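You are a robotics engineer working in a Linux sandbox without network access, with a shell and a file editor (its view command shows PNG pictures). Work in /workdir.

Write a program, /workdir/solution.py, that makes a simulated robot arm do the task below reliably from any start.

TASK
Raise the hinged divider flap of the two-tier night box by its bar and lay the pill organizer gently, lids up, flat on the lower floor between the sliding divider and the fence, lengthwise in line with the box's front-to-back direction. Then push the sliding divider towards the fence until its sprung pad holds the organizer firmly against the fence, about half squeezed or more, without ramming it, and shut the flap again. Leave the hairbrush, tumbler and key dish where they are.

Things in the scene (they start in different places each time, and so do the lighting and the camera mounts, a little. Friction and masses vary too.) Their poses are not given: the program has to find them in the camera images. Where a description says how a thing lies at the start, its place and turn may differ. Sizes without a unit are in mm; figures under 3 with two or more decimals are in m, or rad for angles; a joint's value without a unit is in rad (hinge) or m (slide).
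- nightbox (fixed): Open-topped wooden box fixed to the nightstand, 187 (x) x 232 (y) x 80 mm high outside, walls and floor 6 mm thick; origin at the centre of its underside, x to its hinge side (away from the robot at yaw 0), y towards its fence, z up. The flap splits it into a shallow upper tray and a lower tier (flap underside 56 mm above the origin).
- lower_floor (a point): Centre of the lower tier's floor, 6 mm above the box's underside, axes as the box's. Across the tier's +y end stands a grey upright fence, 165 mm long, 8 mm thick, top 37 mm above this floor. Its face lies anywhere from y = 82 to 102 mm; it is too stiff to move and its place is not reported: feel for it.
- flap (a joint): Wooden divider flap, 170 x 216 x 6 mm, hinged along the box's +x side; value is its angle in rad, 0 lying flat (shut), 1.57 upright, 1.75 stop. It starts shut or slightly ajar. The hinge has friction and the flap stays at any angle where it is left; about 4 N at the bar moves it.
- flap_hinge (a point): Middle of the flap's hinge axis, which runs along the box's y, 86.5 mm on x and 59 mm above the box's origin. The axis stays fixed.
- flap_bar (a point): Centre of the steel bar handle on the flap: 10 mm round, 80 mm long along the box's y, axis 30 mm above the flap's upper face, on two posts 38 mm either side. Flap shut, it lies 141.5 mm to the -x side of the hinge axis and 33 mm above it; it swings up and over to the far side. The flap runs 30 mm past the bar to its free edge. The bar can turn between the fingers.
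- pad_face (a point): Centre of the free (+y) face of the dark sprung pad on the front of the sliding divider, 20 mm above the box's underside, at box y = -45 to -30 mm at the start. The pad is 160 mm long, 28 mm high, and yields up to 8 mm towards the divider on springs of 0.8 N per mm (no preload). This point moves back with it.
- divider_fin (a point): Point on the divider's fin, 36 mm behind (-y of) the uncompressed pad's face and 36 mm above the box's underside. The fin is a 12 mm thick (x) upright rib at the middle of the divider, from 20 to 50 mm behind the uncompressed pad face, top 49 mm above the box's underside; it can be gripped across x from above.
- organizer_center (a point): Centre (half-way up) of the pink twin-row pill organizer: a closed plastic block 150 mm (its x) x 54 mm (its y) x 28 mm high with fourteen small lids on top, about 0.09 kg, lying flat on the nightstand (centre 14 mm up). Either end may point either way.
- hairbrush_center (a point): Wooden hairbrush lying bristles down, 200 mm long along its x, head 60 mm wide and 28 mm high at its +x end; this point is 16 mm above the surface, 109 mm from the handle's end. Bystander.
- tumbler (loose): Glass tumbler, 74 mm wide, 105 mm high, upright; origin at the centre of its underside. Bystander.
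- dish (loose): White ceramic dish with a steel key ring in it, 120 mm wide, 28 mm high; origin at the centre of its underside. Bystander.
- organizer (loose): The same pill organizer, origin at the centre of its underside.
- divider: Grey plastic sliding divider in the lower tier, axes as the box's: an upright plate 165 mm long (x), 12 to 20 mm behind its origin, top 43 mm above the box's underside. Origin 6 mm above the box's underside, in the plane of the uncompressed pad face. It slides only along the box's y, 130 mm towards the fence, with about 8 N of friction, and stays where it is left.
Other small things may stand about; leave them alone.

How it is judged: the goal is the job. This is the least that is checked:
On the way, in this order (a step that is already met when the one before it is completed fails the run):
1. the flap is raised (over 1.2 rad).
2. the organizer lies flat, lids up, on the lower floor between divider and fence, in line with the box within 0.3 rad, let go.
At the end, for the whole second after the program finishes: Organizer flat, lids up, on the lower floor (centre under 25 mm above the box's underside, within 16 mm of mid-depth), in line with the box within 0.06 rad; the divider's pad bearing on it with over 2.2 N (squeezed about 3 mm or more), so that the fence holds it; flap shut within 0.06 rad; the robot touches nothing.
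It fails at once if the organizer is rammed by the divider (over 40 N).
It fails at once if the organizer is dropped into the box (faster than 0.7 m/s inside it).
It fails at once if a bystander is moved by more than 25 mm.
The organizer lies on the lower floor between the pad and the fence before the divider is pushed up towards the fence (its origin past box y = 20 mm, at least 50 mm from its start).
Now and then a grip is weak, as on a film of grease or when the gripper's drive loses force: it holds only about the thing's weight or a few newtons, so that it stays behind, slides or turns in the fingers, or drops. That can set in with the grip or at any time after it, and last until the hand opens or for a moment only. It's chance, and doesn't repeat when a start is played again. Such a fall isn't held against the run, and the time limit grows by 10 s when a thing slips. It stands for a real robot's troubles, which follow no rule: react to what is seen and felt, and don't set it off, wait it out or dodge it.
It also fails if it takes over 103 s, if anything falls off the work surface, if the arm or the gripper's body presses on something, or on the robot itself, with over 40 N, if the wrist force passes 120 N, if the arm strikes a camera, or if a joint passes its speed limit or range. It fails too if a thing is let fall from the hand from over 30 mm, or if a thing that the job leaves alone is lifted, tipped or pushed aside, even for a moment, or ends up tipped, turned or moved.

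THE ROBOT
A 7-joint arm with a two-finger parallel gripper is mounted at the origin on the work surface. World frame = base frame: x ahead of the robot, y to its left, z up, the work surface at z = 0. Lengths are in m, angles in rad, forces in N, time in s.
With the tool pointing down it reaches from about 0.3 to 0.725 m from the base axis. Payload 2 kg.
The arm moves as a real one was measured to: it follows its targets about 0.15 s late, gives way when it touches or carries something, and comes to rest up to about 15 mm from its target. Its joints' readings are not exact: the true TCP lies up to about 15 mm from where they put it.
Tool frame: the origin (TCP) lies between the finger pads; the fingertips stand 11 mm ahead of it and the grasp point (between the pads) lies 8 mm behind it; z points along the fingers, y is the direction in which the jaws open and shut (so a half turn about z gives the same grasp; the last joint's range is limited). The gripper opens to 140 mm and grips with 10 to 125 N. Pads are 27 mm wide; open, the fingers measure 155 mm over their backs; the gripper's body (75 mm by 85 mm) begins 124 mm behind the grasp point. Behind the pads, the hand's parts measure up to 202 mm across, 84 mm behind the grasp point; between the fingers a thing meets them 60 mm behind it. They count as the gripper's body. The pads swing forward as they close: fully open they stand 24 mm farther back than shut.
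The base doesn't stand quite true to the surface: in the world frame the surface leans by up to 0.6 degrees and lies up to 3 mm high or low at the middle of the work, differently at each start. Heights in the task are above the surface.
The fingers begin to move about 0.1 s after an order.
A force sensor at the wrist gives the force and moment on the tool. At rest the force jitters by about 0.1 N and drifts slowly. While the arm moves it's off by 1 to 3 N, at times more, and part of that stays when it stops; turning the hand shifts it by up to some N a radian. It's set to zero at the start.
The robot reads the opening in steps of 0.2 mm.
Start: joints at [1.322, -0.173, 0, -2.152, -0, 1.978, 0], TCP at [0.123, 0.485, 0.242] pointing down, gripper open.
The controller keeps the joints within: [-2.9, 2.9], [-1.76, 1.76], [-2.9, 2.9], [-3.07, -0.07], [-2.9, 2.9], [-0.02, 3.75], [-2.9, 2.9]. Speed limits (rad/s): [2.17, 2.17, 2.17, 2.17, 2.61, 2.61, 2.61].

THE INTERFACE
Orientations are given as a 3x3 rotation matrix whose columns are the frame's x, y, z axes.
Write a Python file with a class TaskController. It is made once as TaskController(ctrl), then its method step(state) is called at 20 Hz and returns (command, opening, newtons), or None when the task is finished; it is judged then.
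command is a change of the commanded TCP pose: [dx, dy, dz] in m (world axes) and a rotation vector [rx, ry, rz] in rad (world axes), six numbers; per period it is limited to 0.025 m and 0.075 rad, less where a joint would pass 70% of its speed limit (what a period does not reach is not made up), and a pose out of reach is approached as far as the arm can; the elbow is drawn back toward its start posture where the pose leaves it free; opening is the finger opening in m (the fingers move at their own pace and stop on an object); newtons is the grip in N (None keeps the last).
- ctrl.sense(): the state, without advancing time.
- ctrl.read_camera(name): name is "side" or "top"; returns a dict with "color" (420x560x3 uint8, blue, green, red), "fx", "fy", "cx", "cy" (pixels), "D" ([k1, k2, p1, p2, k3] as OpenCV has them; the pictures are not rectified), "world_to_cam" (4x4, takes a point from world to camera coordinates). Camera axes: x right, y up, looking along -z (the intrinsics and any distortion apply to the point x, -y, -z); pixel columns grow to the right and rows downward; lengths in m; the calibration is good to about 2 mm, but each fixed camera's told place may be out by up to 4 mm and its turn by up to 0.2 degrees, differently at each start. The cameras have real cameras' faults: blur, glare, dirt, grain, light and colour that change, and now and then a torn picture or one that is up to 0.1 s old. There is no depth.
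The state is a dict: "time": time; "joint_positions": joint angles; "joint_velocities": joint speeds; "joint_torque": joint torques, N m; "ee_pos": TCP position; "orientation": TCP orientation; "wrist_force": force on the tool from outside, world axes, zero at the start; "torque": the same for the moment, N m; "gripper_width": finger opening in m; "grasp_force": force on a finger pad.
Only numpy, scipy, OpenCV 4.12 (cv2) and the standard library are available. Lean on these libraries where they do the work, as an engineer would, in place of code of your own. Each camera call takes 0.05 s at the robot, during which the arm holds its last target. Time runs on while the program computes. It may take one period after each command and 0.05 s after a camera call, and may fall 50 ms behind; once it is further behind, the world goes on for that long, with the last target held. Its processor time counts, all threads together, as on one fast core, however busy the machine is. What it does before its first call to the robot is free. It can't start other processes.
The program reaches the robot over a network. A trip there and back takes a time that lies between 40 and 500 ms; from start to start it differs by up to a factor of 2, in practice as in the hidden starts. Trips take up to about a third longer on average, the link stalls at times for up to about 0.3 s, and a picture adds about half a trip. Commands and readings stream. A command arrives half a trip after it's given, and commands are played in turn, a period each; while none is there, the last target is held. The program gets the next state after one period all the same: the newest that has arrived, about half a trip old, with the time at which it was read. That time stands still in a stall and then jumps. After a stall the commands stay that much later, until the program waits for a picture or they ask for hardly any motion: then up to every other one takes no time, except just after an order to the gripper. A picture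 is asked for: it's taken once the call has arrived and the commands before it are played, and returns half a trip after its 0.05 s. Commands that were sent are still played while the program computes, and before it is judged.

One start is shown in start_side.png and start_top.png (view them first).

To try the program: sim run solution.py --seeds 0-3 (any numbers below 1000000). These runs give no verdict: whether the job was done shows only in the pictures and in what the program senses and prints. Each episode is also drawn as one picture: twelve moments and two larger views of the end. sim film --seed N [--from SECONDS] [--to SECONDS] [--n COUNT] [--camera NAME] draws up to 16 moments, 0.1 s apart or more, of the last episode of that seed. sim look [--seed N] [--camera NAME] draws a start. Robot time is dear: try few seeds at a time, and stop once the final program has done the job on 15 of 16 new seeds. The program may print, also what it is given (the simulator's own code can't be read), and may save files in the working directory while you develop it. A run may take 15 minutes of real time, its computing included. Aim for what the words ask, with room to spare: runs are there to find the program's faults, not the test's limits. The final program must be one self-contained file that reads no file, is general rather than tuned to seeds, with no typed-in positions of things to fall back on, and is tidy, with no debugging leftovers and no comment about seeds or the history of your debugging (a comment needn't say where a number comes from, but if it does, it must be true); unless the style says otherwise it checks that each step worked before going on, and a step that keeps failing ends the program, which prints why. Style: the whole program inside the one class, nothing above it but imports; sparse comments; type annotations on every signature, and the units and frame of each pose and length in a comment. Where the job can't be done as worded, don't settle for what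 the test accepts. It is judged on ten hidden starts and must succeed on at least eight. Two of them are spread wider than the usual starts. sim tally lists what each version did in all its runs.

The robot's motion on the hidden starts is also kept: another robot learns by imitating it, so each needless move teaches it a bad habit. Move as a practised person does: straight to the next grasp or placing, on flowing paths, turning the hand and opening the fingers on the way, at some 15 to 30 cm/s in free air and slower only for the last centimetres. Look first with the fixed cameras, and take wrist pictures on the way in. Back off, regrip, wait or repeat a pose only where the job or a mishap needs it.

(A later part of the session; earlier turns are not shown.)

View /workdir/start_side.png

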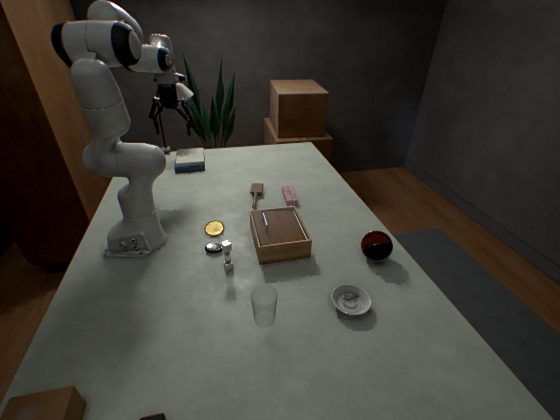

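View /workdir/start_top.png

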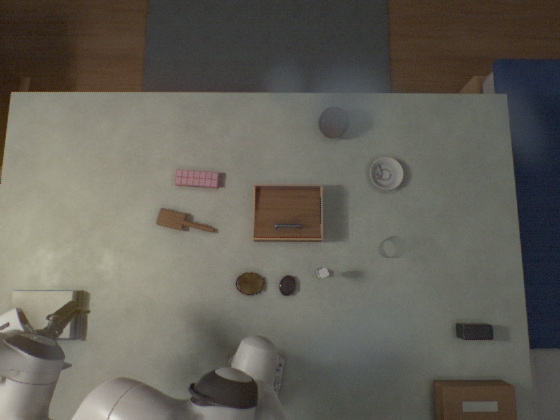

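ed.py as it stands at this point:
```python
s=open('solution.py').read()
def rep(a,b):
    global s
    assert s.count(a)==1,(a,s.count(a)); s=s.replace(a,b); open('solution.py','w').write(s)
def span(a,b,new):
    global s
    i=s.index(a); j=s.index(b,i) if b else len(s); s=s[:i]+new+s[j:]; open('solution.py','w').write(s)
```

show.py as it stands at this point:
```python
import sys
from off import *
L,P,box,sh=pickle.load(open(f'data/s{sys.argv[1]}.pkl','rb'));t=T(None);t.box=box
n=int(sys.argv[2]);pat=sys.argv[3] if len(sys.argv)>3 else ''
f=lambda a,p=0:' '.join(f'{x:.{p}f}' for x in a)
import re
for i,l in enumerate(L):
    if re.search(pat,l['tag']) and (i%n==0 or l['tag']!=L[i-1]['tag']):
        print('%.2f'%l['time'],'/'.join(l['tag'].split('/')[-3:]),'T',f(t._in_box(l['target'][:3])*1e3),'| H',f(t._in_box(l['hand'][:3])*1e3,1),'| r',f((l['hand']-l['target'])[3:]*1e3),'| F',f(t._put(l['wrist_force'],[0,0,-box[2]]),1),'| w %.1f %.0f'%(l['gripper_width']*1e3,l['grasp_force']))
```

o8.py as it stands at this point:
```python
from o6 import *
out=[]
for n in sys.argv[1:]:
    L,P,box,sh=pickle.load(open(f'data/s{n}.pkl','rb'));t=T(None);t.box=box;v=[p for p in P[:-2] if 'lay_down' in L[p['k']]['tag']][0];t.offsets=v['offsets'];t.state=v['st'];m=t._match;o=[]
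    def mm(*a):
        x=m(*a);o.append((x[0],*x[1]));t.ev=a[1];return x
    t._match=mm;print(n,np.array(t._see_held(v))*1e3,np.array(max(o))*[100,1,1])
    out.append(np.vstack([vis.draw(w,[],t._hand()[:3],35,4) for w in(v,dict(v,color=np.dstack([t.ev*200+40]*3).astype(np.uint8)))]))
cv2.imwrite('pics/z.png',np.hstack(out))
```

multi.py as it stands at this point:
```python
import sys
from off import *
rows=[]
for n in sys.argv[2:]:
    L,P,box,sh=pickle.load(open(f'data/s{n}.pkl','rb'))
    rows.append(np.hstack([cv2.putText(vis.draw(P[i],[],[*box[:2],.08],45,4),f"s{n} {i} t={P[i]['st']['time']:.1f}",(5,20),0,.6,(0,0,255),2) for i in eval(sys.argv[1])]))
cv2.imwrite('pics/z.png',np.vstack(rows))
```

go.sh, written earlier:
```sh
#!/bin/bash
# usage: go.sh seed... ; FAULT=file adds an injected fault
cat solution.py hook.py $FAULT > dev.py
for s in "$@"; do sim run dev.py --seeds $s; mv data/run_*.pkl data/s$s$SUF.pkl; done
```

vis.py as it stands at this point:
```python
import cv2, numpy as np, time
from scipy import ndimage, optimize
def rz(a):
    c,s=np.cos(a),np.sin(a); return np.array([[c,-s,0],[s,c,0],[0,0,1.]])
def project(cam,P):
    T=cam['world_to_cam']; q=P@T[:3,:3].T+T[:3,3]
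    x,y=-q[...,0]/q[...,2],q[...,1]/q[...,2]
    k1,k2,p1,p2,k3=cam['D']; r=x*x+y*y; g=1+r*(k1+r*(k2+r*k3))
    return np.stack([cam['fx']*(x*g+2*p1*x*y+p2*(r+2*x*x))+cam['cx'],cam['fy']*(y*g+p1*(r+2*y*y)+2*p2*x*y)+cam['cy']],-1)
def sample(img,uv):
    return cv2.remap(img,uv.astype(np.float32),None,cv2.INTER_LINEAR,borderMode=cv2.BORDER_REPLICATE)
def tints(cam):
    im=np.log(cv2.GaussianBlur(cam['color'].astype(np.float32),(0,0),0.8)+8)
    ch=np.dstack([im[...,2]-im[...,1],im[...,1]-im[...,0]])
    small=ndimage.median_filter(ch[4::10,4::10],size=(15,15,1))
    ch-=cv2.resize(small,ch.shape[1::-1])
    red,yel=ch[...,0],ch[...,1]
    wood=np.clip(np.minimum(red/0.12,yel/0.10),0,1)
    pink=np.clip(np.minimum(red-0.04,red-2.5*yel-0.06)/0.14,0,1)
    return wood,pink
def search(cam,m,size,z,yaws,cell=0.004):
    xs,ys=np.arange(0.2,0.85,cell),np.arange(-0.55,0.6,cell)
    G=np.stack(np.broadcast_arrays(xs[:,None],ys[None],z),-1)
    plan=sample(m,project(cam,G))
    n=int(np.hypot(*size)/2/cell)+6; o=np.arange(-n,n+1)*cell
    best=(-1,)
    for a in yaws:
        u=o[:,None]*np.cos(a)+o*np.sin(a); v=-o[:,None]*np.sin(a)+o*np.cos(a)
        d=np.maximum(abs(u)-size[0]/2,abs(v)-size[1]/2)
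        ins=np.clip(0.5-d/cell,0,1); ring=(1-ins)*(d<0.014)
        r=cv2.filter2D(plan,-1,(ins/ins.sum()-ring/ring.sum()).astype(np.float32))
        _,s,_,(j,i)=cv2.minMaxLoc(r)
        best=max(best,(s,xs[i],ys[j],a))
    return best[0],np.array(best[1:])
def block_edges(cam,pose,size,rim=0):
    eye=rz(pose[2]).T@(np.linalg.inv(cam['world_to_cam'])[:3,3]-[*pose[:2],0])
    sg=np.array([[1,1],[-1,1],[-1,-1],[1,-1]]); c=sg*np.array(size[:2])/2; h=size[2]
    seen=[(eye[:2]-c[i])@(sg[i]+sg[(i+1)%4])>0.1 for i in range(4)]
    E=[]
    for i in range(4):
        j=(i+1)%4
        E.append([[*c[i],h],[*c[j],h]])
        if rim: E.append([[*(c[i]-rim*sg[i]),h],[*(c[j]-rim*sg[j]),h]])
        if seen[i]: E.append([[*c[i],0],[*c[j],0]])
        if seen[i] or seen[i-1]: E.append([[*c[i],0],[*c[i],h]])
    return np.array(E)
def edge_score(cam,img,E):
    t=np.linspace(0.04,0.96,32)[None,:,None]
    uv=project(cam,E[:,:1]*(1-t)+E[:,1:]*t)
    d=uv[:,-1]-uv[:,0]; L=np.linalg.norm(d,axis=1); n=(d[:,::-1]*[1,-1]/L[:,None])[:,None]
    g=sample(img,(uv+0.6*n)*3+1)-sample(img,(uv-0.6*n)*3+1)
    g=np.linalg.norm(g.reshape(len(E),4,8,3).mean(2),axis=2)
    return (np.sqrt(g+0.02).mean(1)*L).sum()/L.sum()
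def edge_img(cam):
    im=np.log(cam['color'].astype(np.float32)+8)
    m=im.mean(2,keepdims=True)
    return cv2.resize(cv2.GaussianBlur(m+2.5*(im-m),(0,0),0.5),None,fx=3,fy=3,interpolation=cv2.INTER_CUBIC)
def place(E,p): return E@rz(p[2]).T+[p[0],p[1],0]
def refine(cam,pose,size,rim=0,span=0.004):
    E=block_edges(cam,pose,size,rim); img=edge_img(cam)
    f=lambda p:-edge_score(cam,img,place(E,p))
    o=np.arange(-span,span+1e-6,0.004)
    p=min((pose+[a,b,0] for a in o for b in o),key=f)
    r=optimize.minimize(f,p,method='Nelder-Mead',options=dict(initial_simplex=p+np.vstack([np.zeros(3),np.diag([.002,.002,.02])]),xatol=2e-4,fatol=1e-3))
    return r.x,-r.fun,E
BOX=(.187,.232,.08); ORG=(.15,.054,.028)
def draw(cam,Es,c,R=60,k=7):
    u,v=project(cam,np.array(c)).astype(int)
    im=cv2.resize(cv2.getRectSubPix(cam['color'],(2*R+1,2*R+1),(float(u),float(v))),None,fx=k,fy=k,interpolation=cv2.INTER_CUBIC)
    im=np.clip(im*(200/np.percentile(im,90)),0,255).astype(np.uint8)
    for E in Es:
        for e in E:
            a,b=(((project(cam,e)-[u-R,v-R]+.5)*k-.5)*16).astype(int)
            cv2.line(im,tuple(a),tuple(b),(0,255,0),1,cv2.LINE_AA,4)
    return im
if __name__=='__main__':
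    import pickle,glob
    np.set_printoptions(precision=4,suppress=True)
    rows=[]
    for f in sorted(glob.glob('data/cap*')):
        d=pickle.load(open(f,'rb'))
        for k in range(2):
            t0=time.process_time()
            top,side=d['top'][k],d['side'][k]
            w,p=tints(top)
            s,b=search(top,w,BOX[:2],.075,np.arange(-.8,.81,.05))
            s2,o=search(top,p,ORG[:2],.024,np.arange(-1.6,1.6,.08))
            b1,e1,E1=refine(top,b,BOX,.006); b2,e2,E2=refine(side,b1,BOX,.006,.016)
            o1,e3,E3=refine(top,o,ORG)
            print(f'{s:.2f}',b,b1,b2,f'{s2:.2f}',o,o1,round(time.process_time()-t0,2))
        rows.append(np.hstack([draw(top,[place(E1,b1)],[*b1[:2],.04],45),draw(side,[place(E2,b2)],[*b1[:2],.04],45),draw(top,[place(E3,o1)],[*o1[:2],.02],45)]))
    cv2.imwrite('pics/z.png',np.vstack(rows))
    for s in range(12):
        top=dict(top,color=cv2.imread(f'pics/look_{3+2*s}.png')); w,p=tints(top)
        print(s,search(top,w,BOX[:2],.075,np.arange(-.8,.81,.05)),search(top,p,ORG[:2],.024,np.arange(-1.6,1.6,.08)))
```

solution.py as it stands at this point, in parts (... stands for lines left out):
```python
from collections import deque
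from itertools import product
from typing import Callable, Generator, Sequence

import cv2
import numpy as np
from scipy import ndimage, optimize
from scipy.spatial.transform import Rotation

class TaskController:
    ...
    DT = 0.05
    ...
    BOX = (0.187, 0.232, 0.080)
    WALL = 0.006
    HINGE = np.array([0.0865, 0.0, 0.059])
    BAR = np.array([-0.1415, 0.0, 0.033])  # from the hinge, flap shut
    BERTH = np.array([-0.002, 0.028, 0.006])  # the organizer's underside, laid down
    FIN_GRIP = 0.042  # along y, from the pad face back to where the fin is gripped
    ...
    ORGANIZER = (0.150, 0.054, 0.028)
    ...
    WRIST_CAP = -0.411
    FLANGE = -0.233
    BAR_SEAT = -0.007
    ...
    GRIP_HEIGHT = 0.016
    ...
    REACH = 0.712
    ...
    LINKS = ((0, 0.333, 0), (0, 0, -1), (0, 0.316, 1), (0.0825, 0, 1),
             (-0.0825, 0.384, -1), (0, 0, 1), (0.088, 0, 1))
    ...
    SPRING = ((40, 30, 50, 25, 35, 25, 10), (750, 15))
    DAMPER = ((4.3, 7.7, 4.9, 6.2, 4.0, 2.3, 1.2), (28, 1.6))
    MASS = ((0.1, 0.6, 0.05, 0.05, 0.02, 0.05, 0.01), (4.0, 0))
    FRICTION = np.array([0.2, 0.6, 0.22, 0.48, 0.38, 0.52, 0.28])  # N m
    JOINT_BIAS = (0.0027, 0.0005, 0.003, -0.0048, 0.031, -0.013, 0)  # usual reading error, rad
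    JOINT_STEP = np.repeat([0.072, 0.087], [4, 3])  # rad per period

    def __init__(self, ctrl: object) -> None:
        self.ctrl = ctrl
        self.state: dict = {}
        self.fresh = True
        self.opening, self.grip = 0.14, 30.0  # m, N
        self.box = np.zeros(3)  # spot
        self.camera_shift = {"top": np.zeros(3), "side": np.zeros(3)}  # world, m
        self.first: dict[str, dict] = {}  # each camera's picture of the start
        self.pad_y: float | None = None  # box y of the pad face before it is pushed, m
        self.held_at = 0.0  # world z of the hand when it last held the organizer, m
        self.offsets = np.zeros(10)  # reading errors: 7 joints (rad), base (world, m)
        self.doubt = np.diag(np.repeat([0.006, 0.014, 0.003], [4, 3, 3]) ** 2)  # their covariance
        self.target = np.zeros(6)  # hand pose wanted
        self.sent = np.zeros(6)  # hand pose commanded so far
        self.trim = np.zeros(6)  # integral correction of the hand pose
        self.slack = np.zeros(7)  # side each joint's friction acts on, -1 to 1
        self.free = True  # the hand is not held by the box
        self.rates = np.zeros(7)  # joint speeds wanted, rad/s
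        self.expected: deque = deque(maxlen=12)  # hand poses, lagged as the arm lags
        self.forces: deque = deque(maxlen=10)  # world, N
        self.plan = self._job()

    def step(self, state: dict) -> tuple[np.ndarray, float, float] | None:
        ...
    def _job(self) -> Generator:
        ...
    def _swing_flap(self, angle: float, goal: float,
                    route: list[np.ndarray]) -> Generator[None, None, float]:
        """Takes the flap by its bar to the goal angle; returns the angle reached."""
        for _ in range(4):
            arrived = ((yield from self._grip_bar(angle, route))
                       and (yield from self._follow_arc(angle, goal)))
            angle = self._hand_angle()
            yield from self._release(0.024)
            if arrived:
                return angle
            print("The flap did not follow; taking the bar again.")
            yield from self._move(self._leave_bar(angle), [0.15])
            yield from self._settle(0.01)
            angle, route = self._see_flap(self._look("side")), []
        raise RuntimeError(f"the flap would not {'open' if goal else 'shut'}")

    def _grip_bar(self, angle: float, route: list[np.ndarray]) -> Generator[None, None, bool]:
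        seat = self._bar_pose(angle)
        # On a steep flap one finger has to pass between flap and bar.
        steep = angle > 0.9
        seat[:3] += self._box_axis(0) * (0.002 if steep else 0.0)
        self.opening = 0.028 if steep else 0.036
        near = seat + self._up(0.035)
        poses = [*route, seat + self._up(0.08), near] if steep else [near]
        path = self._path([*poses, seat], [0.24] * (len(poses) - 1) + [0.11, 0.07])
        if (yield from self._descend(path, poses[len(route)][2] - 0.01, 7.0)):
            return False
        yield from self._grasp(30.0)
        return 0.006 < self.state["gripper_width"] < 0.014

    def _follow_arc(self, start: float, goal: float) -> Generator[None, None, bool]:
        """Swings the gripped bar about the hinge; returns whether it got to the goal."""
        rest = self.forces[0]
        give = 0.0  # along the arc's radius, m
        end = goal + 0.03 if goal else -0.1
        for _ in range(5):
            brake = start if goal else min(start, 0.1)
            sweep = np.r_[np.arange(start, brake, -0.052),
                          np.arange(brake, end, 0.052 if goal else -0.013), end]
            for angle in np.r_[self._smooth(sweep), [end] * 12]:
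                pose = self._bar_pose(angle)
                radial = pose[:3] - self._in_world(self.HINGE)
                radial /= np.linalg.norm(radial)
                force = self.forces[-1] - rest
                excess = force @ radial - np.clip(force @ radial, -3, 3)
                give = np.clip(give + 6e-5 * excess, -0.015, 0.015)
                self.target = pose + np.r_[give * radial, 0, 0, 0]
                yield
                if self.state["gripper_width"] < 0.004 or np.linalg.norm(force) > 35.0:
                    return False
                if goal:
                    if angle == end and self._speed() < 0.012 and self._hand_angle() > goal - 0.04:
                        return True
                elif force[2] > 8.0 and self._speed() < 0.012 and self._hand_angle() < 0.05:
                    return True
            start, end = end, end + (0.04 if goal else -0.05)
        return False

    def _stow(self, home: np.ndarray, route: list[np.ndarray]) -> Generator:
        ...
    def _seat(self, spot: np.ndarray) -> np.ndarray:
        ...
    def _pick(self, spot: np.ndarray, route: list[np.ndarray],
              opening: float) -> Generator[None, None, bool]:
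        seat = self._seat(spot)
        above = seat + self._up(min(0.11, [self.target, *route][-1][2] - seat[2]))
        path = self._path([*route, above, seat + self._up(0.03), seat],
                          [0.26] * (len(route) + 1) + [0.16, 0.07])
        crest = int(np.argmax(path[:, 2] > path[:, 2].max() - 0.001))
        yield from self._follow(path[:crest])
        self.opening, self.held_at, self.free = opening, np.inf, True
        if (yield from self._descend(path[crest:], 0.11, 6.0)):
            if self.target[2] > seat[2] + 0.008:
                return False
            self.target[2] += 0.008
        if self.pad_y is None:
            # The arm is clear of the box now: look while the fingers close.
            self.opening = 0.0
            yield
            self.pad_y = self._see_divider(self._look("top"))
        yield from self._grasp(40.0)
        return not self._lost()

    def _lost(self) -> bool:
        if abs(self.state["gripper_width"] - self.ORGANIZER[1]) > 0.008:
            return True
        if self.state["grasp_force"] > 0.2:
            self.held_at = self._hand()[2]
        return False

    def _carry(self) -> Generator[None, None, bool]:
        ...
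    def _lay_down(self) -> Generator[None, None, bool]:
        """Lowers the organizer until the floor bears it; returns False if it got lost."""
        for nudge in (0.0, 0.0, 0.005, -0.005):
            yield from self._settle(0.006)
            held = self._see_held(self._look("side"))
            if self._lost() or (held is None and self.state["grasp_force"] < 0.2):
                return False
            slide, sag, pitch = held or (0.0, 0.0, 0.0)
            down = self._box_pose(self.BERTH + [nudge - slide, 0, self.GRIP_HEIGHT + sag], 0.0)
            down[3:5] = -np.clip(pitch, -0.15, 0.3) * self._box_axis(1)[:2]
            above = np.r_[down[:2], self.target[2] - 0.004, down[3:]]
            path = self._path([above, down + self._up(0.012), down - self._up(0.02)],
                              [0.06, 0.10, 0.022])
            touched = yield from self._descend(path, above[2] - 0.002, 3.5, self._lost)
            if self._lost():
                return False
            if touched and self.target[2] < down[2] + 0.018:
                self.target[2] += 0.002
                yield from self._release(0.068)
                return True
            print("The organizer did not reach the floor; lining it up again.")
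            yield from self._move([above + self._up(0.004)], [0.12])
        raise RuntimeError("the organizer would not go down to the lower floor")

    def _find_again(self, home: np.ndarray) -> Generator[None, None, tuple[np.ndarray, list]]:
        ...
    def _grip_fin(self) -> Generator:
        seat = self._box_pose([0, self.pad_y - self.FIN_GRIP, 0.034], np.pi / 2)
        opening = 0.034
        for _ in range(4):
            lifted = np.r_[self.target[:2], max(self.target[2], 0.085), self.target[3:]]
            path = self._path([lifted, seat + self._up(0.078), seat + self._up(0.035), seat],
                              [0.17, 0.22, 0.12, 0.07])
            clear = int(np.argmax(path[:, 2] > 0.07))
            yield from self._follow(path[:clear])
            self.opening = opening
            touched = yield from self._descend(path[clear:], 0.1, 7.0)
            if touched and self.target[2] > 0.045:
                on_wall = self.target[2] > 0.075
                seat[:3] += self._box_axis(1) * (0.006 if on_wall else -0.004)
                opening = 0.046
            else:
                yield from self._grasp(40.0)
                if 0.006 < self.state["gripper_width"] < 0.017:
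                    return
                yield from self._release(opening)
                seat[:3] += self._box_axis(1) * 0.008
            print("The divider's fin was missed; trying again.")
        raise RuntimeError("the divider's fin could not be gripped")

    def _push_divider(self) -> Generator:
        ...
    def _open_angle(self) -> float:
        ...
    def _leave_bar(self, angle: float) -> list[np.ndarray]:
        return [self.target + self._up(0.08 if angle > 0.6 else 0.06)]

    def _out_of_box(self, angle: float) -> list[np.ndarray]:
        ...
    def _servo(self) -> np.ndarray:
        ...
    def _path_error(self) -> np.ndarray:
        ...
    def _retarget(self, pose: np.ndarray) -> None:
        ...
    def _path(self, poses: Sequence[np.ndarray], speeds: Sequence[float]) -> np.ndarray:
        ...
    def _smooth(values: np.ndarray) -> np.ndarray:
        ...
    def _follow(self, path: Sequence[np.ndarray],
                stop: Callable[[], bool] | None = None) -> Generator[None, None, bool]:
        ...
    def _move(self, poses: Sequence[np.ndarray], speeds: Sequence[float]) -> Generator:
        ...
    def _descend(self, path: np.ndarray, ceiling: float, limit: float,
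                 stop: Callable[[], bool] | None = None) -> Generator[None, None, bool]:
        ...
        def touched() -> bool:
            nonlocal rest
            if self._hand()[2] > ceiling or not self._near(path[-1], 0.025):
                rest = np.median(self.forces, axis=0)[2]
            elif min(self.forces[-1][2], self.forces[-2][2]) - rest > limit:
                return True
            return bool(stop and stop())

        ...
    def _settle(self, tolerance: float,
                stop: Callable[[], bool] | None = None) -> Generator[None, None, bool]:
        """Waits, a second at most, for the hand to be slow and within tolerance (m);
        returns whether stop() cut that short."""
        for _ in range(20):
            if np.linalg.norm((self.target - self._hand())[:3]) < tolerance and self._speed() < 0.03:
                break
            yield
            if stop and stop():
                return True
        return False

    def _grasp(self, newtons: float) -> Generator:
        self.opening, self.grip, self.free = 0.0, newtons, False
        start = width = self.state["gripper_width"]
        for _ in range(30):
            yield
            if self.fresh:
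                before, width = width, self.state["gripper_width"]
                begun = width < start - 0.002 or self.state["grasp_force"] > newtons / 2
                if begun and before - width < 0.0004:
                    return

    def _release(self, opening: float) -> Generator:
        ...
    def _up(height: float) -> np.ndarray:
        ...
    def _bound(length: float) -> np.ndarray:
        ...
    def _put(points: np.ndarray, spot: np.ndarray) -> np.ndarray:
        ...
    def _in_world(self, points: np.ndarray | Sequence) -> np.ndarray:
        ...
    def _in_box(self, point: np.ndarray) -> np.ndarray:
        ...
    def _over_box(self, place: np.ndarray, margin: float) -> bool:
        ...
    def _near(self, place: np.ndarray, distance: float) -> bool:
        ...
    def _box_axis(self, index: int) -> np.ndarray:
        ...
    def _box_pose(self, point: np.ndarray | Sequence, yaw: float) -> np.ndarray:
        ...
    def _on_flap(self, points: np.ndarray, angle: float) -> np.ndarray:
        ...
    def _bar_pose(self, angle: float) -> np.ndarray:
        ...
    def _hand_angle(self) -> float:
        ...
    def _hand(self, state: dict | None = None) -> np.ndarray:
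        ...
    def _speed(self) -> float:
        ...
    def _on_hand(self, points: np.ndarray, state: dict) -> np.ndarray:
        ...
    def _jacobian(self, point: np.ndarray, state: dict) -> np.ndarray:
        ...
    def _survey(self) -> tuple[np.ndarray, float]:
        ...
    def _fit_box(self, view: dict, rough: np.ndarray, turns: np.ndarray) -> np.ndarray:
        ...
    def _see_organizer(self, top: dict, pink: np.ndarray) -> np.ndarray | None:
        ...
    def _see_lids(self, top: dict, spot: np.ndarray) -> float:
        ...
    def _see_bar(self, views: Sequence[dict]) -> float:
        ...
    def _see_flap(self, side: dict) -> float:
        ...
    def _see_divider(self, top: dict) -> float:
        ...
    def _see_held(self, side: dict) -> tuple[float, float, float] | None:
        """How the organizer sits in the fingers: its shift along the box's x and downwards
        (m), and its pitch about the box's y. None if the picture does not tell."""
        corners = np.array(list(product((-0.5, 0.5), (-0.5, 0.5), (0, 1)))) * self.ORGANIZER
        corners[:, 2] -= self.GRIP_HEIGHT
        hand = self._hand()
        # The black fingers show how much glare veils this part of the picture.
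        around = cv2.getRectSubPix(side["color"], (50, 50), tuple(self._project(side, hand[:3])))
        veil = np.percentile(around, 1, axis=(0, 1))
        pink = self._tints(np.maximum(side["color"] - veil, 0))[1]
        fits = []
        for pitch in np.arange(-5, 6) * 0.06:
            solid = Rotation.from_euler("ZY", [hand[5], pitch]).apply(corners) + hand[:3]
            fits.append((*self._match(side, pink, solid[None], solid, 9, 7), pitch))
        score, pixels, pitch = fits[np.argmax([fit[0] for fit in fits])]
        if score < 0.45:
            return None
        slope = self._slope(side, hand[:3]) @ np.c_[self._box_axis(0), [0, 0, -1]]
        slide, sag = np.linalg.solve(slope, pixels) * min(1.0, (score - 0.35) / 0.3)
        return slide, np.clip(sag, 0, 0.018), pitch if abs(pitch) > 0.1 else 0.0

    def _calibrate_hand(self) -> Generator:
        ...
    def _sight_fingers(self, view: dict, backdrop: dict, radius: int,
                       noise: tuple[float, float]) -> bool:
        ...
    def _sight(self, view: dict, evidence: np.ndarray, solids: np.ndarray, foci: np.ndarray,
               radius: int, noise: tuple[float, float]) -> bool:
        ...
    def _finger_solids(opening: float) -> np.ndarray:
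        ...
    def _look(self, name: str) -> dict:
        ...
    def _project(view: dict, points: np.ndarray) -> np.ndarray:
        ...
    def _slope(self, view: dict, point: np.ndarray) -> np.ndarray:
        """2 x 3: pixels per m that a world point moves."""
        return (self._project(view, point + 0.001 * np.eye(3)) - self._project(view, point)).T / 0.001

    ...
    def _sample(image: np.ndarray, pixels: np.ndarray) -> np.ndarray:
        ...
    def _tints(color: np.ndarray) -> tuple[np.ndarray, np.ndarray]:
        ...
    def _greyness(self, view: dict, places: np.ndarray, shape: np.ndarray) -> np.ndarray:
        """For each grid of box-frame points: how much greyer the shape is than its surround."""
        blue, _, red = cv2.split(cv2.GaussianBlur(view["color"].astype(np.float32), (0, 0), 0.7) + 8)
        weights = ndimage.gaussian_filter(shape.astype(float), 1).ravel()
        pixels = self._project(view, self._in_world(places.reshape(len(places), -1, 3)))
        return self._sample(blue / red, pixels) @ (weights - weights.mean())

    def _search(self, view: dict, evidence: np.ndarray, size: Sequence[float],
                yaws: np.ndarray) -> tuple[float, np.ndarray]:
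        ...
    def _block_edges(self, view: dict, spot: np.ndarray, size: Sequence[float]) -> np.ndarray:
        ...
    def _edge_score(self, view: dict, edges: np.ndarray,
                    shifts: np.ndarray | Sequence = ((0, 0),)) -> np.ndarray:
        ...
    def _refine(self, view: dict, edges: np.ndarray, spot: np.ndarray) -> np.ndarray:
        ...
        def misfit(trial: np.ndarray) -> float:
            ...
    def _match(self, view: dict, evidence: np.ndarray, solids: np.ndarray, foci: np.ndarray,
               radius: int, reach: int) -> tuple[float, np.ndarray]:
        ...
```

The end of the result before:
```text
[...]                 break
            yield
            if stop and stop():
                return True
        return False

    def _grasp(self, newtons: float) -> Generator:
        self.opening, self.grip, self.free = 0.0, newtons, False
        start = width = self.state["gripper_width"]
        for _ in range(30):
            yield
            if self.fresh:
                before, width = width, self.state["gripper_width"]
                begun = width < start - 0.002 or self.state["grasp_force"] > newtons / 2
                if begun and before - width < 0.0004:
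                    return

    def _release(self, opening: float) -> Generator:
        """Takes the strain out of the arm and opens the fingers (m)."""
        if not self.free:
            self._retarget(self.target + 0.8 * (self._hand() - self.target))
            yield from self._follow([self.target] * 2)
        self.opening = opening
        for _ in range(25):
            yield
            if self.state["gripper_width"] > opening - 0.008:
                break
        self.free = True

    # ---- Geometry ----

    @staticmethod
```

```bash
cd /workdir; python3 - <<'E'
from ed import *
rep("from typing import Callable","from typing import Any, Callable")
rep("ctrl: object","ctrl: Any")
rep("        self.fresh = True\n","        self.fresh = True  # the state is newer than the last one\n")
rep("# the hand is not held by the box","# nothing that the hand grips holds it back")
rep("# hand poses, lagged as the arm lags","# recent smoothed hand poses")
rep("""            elif min(self.forces[-1][2], self.forces[-2][2]) - rest > limit:
                return True
""","""            else:
                # The sensor is noisier while the arm moves.
                needed = limit if self._speed() < 0.012 else limit + 4.0
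                if min(self.forces[-1][2], self.forces[-2][2]) - rest > needed:
                    return True
""")
rep("""        start = width = self.state["gripper_width"]
""","""        width = self.state["gripper_width"]
""")
rep("""                begun = width < start - 0.002 or self.state["grasp_force"] > newtons / 2
                if begun and before - width < 0.0004:
                    return
""","""                if width < 0.002 or (self._holding() and before - width < 0.0004
                                     and width < size + 0.003):
                    return

    def _holding(self) -> bool:
        return self.state["grasp_force"] > 0.2
""")
rep("    def _grasp(self, newtons: float) -> Generator:\n",'    def _grasp(self, size: float, newtons: float) -> Generator:\n        """Closes the fingers on a thing of the given size (m)."""\n')
rep("self._grasp(30.0)","self._grasp(0.010, 30.0)")
rep("""        yield from self._grasp(40.0)
        return not self._lost()
""","""        yield from self._grasp(self.ORGANIZER[1], 40.0)
        if self._lost():
            yield from self._release(opening)
            return False
        return True
""")
rep("self._grasp(40.0)","self._grasp(0.012, 40.0)")
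rep('        if self.state["grasp_force"] > 0.2:\n','        if self._holding():\n')
rep('self.state["grasp_force"] < 0.2','not self._holding()')
rep("""> goal - 0.04:
                        return True""","""> goal - 0.04:
                        return self._holding()""")
rep("""self._see_flap(self._look("side")), []
""","""self._see_flap(self._look("side")), []
            if goal and angle > goal - 0.04:
                return angle
""")
rep("        return [self.target + self._up(0.08 if angle > 0.6 else 0.06)]","""        height = self._bar_pose(angle)[2] + (0.085 if angle > 0.6 else 0.06)
        return [self.target + self._up(max(height - self.target[2], 0.0))]""")
rep("""            if np.linalg.norm((self.target - self._hand())[:3]) < tolerance and self._speed() < 0.03:
""","""            error = np.linalg.norm((self.target - self._hand())[:3])
            if error < tolerance and self._speed() < 0.03:
""")
rep("        return (self._project(view, point + 0.001 * np.eye(3)) - self._project(view, point)).T / 0.001","        moved = self._project(view, point + 0.001 * np.eye(3))\n        return (moved - self._project(view, point)).T / 0.001")
rep('        blue, _, red = cv2.split(cv2.GaussianBlur(view["color"].astype(np.float32), (0, 0), 0.7) + 8)','        blue, _, red = cv2.split(cv2.GaussianBlur(np.float32(view["color"]), (0, 0), 0.7) + 8)')
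E
sim run solution.py --seeds 1000-1003
```

```text
seed 1000: ran (35.28 s, 0.51 s of it while the program computed)
  peaks (forces smoothed over 0.04 s; joint_speed as a share of its limit): {'wrist_N': 20.86, 'joint_speed': 0.54}
  printed:
    Flap raised to 1.64 rad.
    Organizer on the lower floor.
    Pad squeezed: 17.4 N against 9.3 N of friction, divider at box y = 0.048 m.
    Flap shut.
seed 1001: ran (37.92 s, 0.52 s of it while the program computed)
  peaks (forces smoothed over 0.04 s; joint_speed as a share of its limit): {'wrist_N': 19.1, 'joint_speed': 0.53}
  printed:
    Flap raised to 1.63 rad.
    Organizer on the lower floor.
    Pad squeezed: 16.3 N against 7.7 N of friction, divider at box y = 0.053 m.
    Flap shut.
seed 1002: ran (40.18 s, 0.61 s of it while the program computed)
  peaks (forces smoothed over 0.04 s; joint_speed as a share of its limit): {'wrist_N': 21.21, 'joint_speed': 0.6}
  printed:
    Flap raised to 1.62 rad.
    The organizer did not reach the floor; lining it up again.
    Organizer on the lower floor.
    Pad squeezed: 16.4 N against 8.4 N of friction, divider at box y = 0.053 m.
    Flap shut.
seed 1003: ran (29.02 s, 0.72 s of it while the program computed)
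  peaks (forces smoothed over 0.04 s; joint_speed as a share of its limit): {'wrist_N': 11.79, 'joint_speed': 0.44}
  printed:
    Flap raised to 1.63 rad.
    The organizer did not reach the floor; lining it up again.
    The organizer did not reach the floor; lining it up again.
    The organizer did not reach the floor; lining it up again.
    The organizer did not reach the floor; lining it up again.
    Stopped: the organizer would not go down to the lower floor
seed 1000 drawn, picture: /workdir/pics/film_21_1000.png
seed 1001 drawn, picture: /workdir/pics/film_21_1001.png
seed 1002 drawn, picture: /workdir/pics/film_21_1002.png
seed 1003 drawn, picture: /workdir/pics/film_21_1003.png
4 run
```

```bash
cd /workdir; sim film --seed 1003 --from 15 --to 22 --n 8; ./go.sh 1003; python3 show.py 1003 3 'lay_down' | cut -d' ' -f1,3- | head -60; python3 o8.py 1003; cp pics/z.png pics/y.png; python3 multi.py [1,3,4,5,-1] 1003
```

View /workdir/pics/z.png

View /workdir/pics/y.png

```text
picture: /workdir/pics/part_0_1003.png
seed 1003: ran (41.24 s, 0.67 s of it while the program computed)
  peaks (forces smoothed over 0.04 s; joint_speed as a share of its limit): {'wrist_N': 21.24, 'joint_speed': 0.62}
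  printed:
    0.4 _fit_box [ 0.4682 -0.1693  0.0836]
    0.4 _fit_box [ 0.4625 -0.1701  0.0792]
    0.4 _see_organizer [0.6249 0.2227 2.0108]
    0.4 _see_bar 0.08
    match r24 0.89 [ 0.   -0.75]
    match r19 0.77 [-0.25  0.25]
    match r10 0.51 [ 3.5  -1.25]
    Flap raised to 1.63 rad.
    12.7 _see_divider -0.044
    16.2 _see_held [ 0.022  0.018 -0.12 ]
    The organizer did not reach the floor; lining it up again.
    19.1 _see_held [0.002 0.    0.3  ]
    The organizer did not reach the floor; lining it up again.
    21.5 _see_held [-0.0076  0.      0.3   ]
    Organizer on the lower floor.
    Pad squeezed: 17.1 N against 9.0 N of friction, divider at box y = 0.040 m.
    Flap shut.
seed 1003 drawn, picture: /workdir/pics/film_22_1003.png
1 run
15.68 T -4 28 117 | H -8.5 62.2 118.5 | r 3 -5 171 | F -0.8 -0.4 -1.8 | w 52.4 40
15.70 T -4 28 117 | H -7.6 57.0 117.9 | r 2 -4 146 | F 0.7 -1.6 -1.1 | w 52.4 40
15.86 T -4 28 117 | H -4.4 34.1 114.5 | r -3 1 40 | F 0.2 -2.5 -0.9 | w 52.4 40
15.97 T -4 28 117 | H -4.8 26.5 114.2 | r -4 1 10 | F 0.6 -0.7 -1.2 | w 52.4 40
16.37 T -4 28 117 | H -4.9 26.1 114.3 | r -4 -1 9 | F 0.3 -0.3 -0.9 | w 52.4 40
16.53 T -8 28 116 | H -4.7 26.4 114.3 | r -3 -22 10 | F 0.1 -0.0 -1.2 | w 52.4 40
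16.67 T -15 28 115 | H -4.6 26.5 114.4 | r 1 -68 10 | F -0.3 -0.2 -1.0 | w 52.4 40
16.83 T -22 28 110 | H -5.8 27.7 115.0 | r 5 -99 9 | F 0.4 -0.2 -0.9 | w 52.4 40
16.96 T -24 28 98 | H -10.3 30.3 115.0 | r 10 -83 7 | F 0.8 -0.7 -1.1 | w 52.4 40
17.13 T -24 28 83 | H -17.5 31.6 111.5 | r 10 -37 4 | F 0.7 -0.5 -0.9 | w 52.4 40
17.27 T -24 28 69 | H -21.8 31.5 102.0 | r 10 -13 1 | F 0.1 -0.5 -0.5 | w 52.4 40
17.43 T -24 28 56 | H -23.6 30.2 90.0 | r 9 -2 -1 | F 0.2 0.3 0.4 | w 52.4 40
17.57 T -24 28 81 | H -22.6 29.4 81.1 | r 8 -0 -1 | F 0.2 0.8 9.9 | w 52.4 41
17.57 T -24 28 85 | H -22.6 29.4 81.1 | r 8 -0 -1 | F 0.2 0.8 9.9 | w 52.4 41
17.86 T -24 28 99 | H -20.9 29.3 67.3 | r 5 -3 1 | F 2.4 1.5 9.9 | w 52.4 43
18.03 T -24 28 113 | H -19.4 28.2 64.9 | r 4 -7 1 | F 0.2 1.0 4.2 | w 52.4 43
18.18 T -24 28 117 | H -18.2 27.3 74.9 | r 4 -12 -1 | F 0.3 0.3 -1.9 | w 52.4 42
18.28 T -24 28 117 | H -18.9 27.8 86.4 | r 6 -13 -2 | F -0.3 0.9 -1.4 | w 52.4 42
18.32 T -24 28 117 | H -19.3 28.1 89.9 | r 6 -13 -2 | F -0.2 0.2 -1.0 | w 52.4 42
18.48 T -24 28 117 | H -21.1 29.5 105.7 | r 7 -11 -0 | F -0.2 -0.6 -0.7 | w 52.4 42
18.62 T -24 28 117 | H -21.9 29.8 115.4 | r 7 -10 0 | F -0.1 0.3 0.0 | w 52.4 42
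18.68 T -24 28 117 | H -22.9 29.2 117.3 | r 6 -5 -1 | F -0.1 0.4 -0.2 | w 52.4 42
19.35 T -23 28 117 | H -22.9 29.2 117.3 | r 5 13 -1 | F -0.1 -0.3 -0.9 | w 52.4 42
19.50 T -18 28 116 | H -22.9 29.2 117.3 | r -4 122 -1 | F -0.1 0.0 -1.1 | w 52.4 42
19.65 T -10 28 113 | H -23.6 28.0 118.2 | r -19 285 -4 | F 1.4 -0.2 -0.6 | w 52.4 42
19.79 T -5 28 106 | H -19.1 25.6 116.7 | r -28 311 -9 | F 2.0 0.1 -0.1 | w 52.4 42
19.95 T -4 28 92 | H -13.1 26.3 110.9 | r -13 158 -6 | F -0.0 0.7 -0.2 | w 52.4 42
20.09 T -4 28 77 | H -12.2 25.9 104.6 | r -5 45 -5 | F -1.6 -1.0 -1.0 | w 52.4 42
20.24 T -4 28 62 | H -8.9 27.8 96.4 | r -2 8 -3 | F -1.7 0.5 -1.2 | w 52.4 42
20.40 T -4 28 88 | H -5.0 27.9 87.5 | r -5 2 -5 | F -1.3 0.5 8.3 | w 52.4 43
20.53 T -4 28 92 | H -2.7 27.6 80.0 | r -3 -3 -7 | F -2.4 0.4 9.2 | w 52.4 44
20.70 T -4 28 105 | H -0.2 27.2 70.4 | r -5 -5 -0 | F -0.6 1.8 1.6 | w 52.4 45
20.85 T -4 28 115 | H 2.2 26.1 85.8 | r -6 -1 4 | F 0.7 -0.6 -1.3 | w 52.4 44
20.99 T -4 28 117 | H 0.1 27.5 103.9 | r 3 -3 7 | F -0.3 -0.4 0.4 | w 52.4 44
21.04 T -4 28 117 | H -1.2 28.5 109.2 | r 5 -2 8 | F 0.1 -0.1 -0.4 | w 52.4 44
21.14 T -4 28 117 | H -3.3 29.8 116.9 | r 7 -1 9 | F -0.2 0.1 0.5 | w 52.4 44
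21.24 T -4 28 117 | H -5.2 28.6 119.9 | r 3 1 5 | F -0.2 0.0 0.1 | w 52.4 44
21.65 T -4 28 117 | H -5.2 28.4 119.9 | r 2 1 4 | F -0.4 -0.1 -0.4 | w 52.4 44
21.77 T -0 28 116 | H -5.2 28.4 119.9 | r 2 1 4 | F -0.5 0.0 -0.8 | w 52.4 44
21.95 T 7 28 112 | H -5.2 28.5 120.0 | r 2 1 4 | F -0.4 -0.0 -0.5 | w 52.4 44
22.08 T 10 28 103 | H -4.9 28.5 119.4 | r 2 3 4 | F -0.5 -0.2 -0.4 | w 52.4 44
22.25 T 11 28 88 | H -1.1 28.0 116.6 | r 2 9 6 | F -0.8 0.0 -0.5 | w 52.4 44
22.40 T 11 28 73 | H 2.8 26.4 108.7 | r -4 15 6 | F -0.6 -0.3 -1.1 | w 52.4 44
22.55 T 11 28 58 | H 5.1 25.4 95.5 | r -7 16 -7 | F 0.3 0.0 -0.5 | w 52.4 44
22.70 T 11 28 44 | H 6.9 26.2 80.7 | r -6 14 -11 | F -1.1 0.6 -0.7 | w 52.4 44
22.82 T 11 28 34 | H 8.1 27.5 68.6 | r -4 10 -11 | F -0.1 1.0 -0.7 | w 52.4 44
22.99 T 11 28 29 | H 9.4 29.1 52.6 | r 1 5 -10 | F -0.3 0.2 -1.1 | w 52.4 44
23.14 T 11 28 26 | H 8.7 29.8 39.5 | r 1 3 -7 | F 0.5 0.9 -2.1 | w 52.4 44
23.29 T 11 28 23 | H 9.2 28.4 34.5 | r -3 -3 -6 | F -0.2 -0.0 0.8 | w 52.4 44
23.43 T 11 28 36 | H 9.6 28.0 34.1 | r -1 -5 -5 | F -1.2 0.4 3.1 | w 52.4 44
23.60 T 11 28 36 | H 11.7 27.3 33.4 | r -2 -11 -5 | F -1.9 -0.1 6.3 | w 52.4 45
23.74 T 11 28 36 | H 13.8 27.1 33.4 | r -4 -16 -2 | F -0.5 -1.8 0.8 | w 58.4 0
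1003 [  22.   18. -120.] [60.8  6.8  4. ]
```

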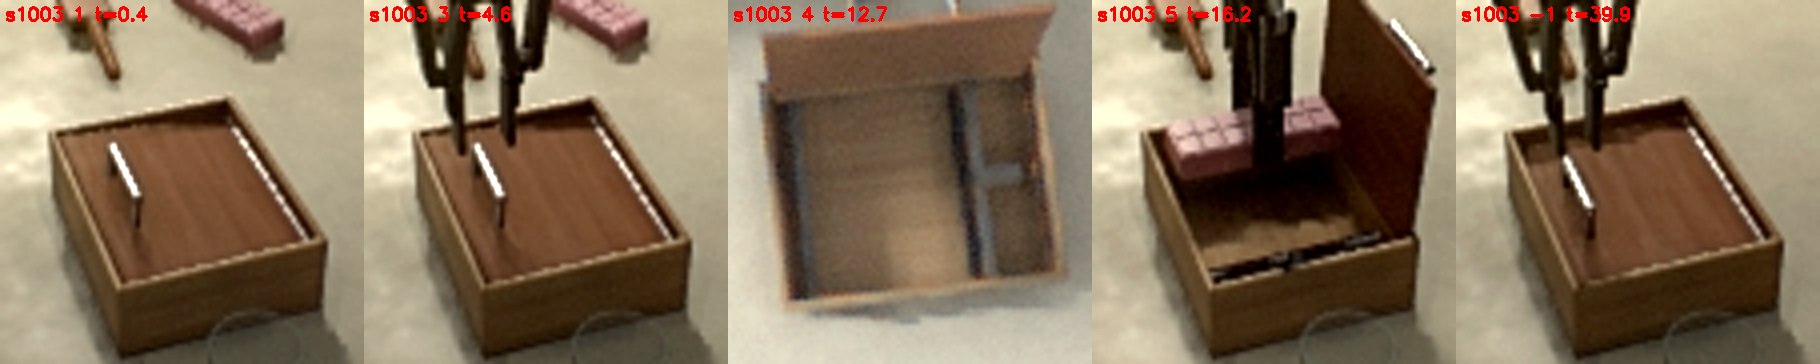

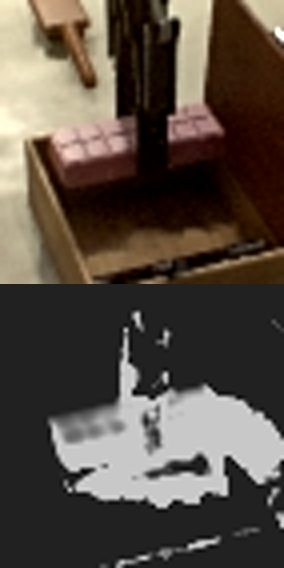

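```bash
cd /workdir; python3 - <<'E'
from ed import *
span("        # The black fingers show","        fits = []","""        # Levels run from the black fingers, which show the glare, to the white work surface.
        image = cv2.GaussianBlur(np.float32(side["color"]), (0, 0), 0.8)
        around = cv2.getRectSubPix(image, (70, 70), tuple(self._project(side, hand[:3])))
        black, white = np.percentile(around, (2, 88), axis=(0, 1))
        blue, green, red = cv2.split((image - black) / (white - black + 1))
        pink = np.clip(np.minimum((red - green - 0.04) / 0.06, (blue - 0.7 * green - 0.02) / 0.04), 0, 1)
""")
E
sed -i "s/^cv2.imwrite.*/out+=[out[0]*0]*(-len(out)%6);cv2.imwrite('pics\/z.png',np.vstack([np.hstack(out[i:i+6]) for i in range(0,len(out),6)]))/; s/t.ev\*200+40/t.ev*100+100/" o8.py; sed -i 's/im\*(200\/np.percentile(im,90))/im*(220\/np.percentile(im,99))/' vis.py; python3 o8.py 0 1 2 3 4 5 155 125 123 6f 7f 1003
```

View /workdir/pics/z.png

```text
0 [-8.3  0.   0. ] [76.6 -2.2 -1. ]
1 [-8.2  0.   0. ] [79.2 -1.8 -0.5]
2 [10.7  0.   0. ] [81.5  3.  -2. ]
3 [-2.7  0.   0. ] [71.7 -0.5 -2.5]
4 [ -9.8   0.  120. ] [60.  -3.  -2.5]
5 [-3.8  0.   0. ] [77.4 -1.  -0.8]
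155 [-3.1  0.   0. ] [85.6 -0.8  0. ]
125 [-1.  0.  0.] [69.4 -0.2 -0.5]
123 [-7.4  0.   0. ] [85.  -2.2 -1.2]
6f [0. 0. 0.] [71.4  0.  -1.2]
7f [2. 0. 0.] [81.3  0.5 -0.5]
1003 [-3.8  0.   0. ] [74.9 -1.  -2. ]
```

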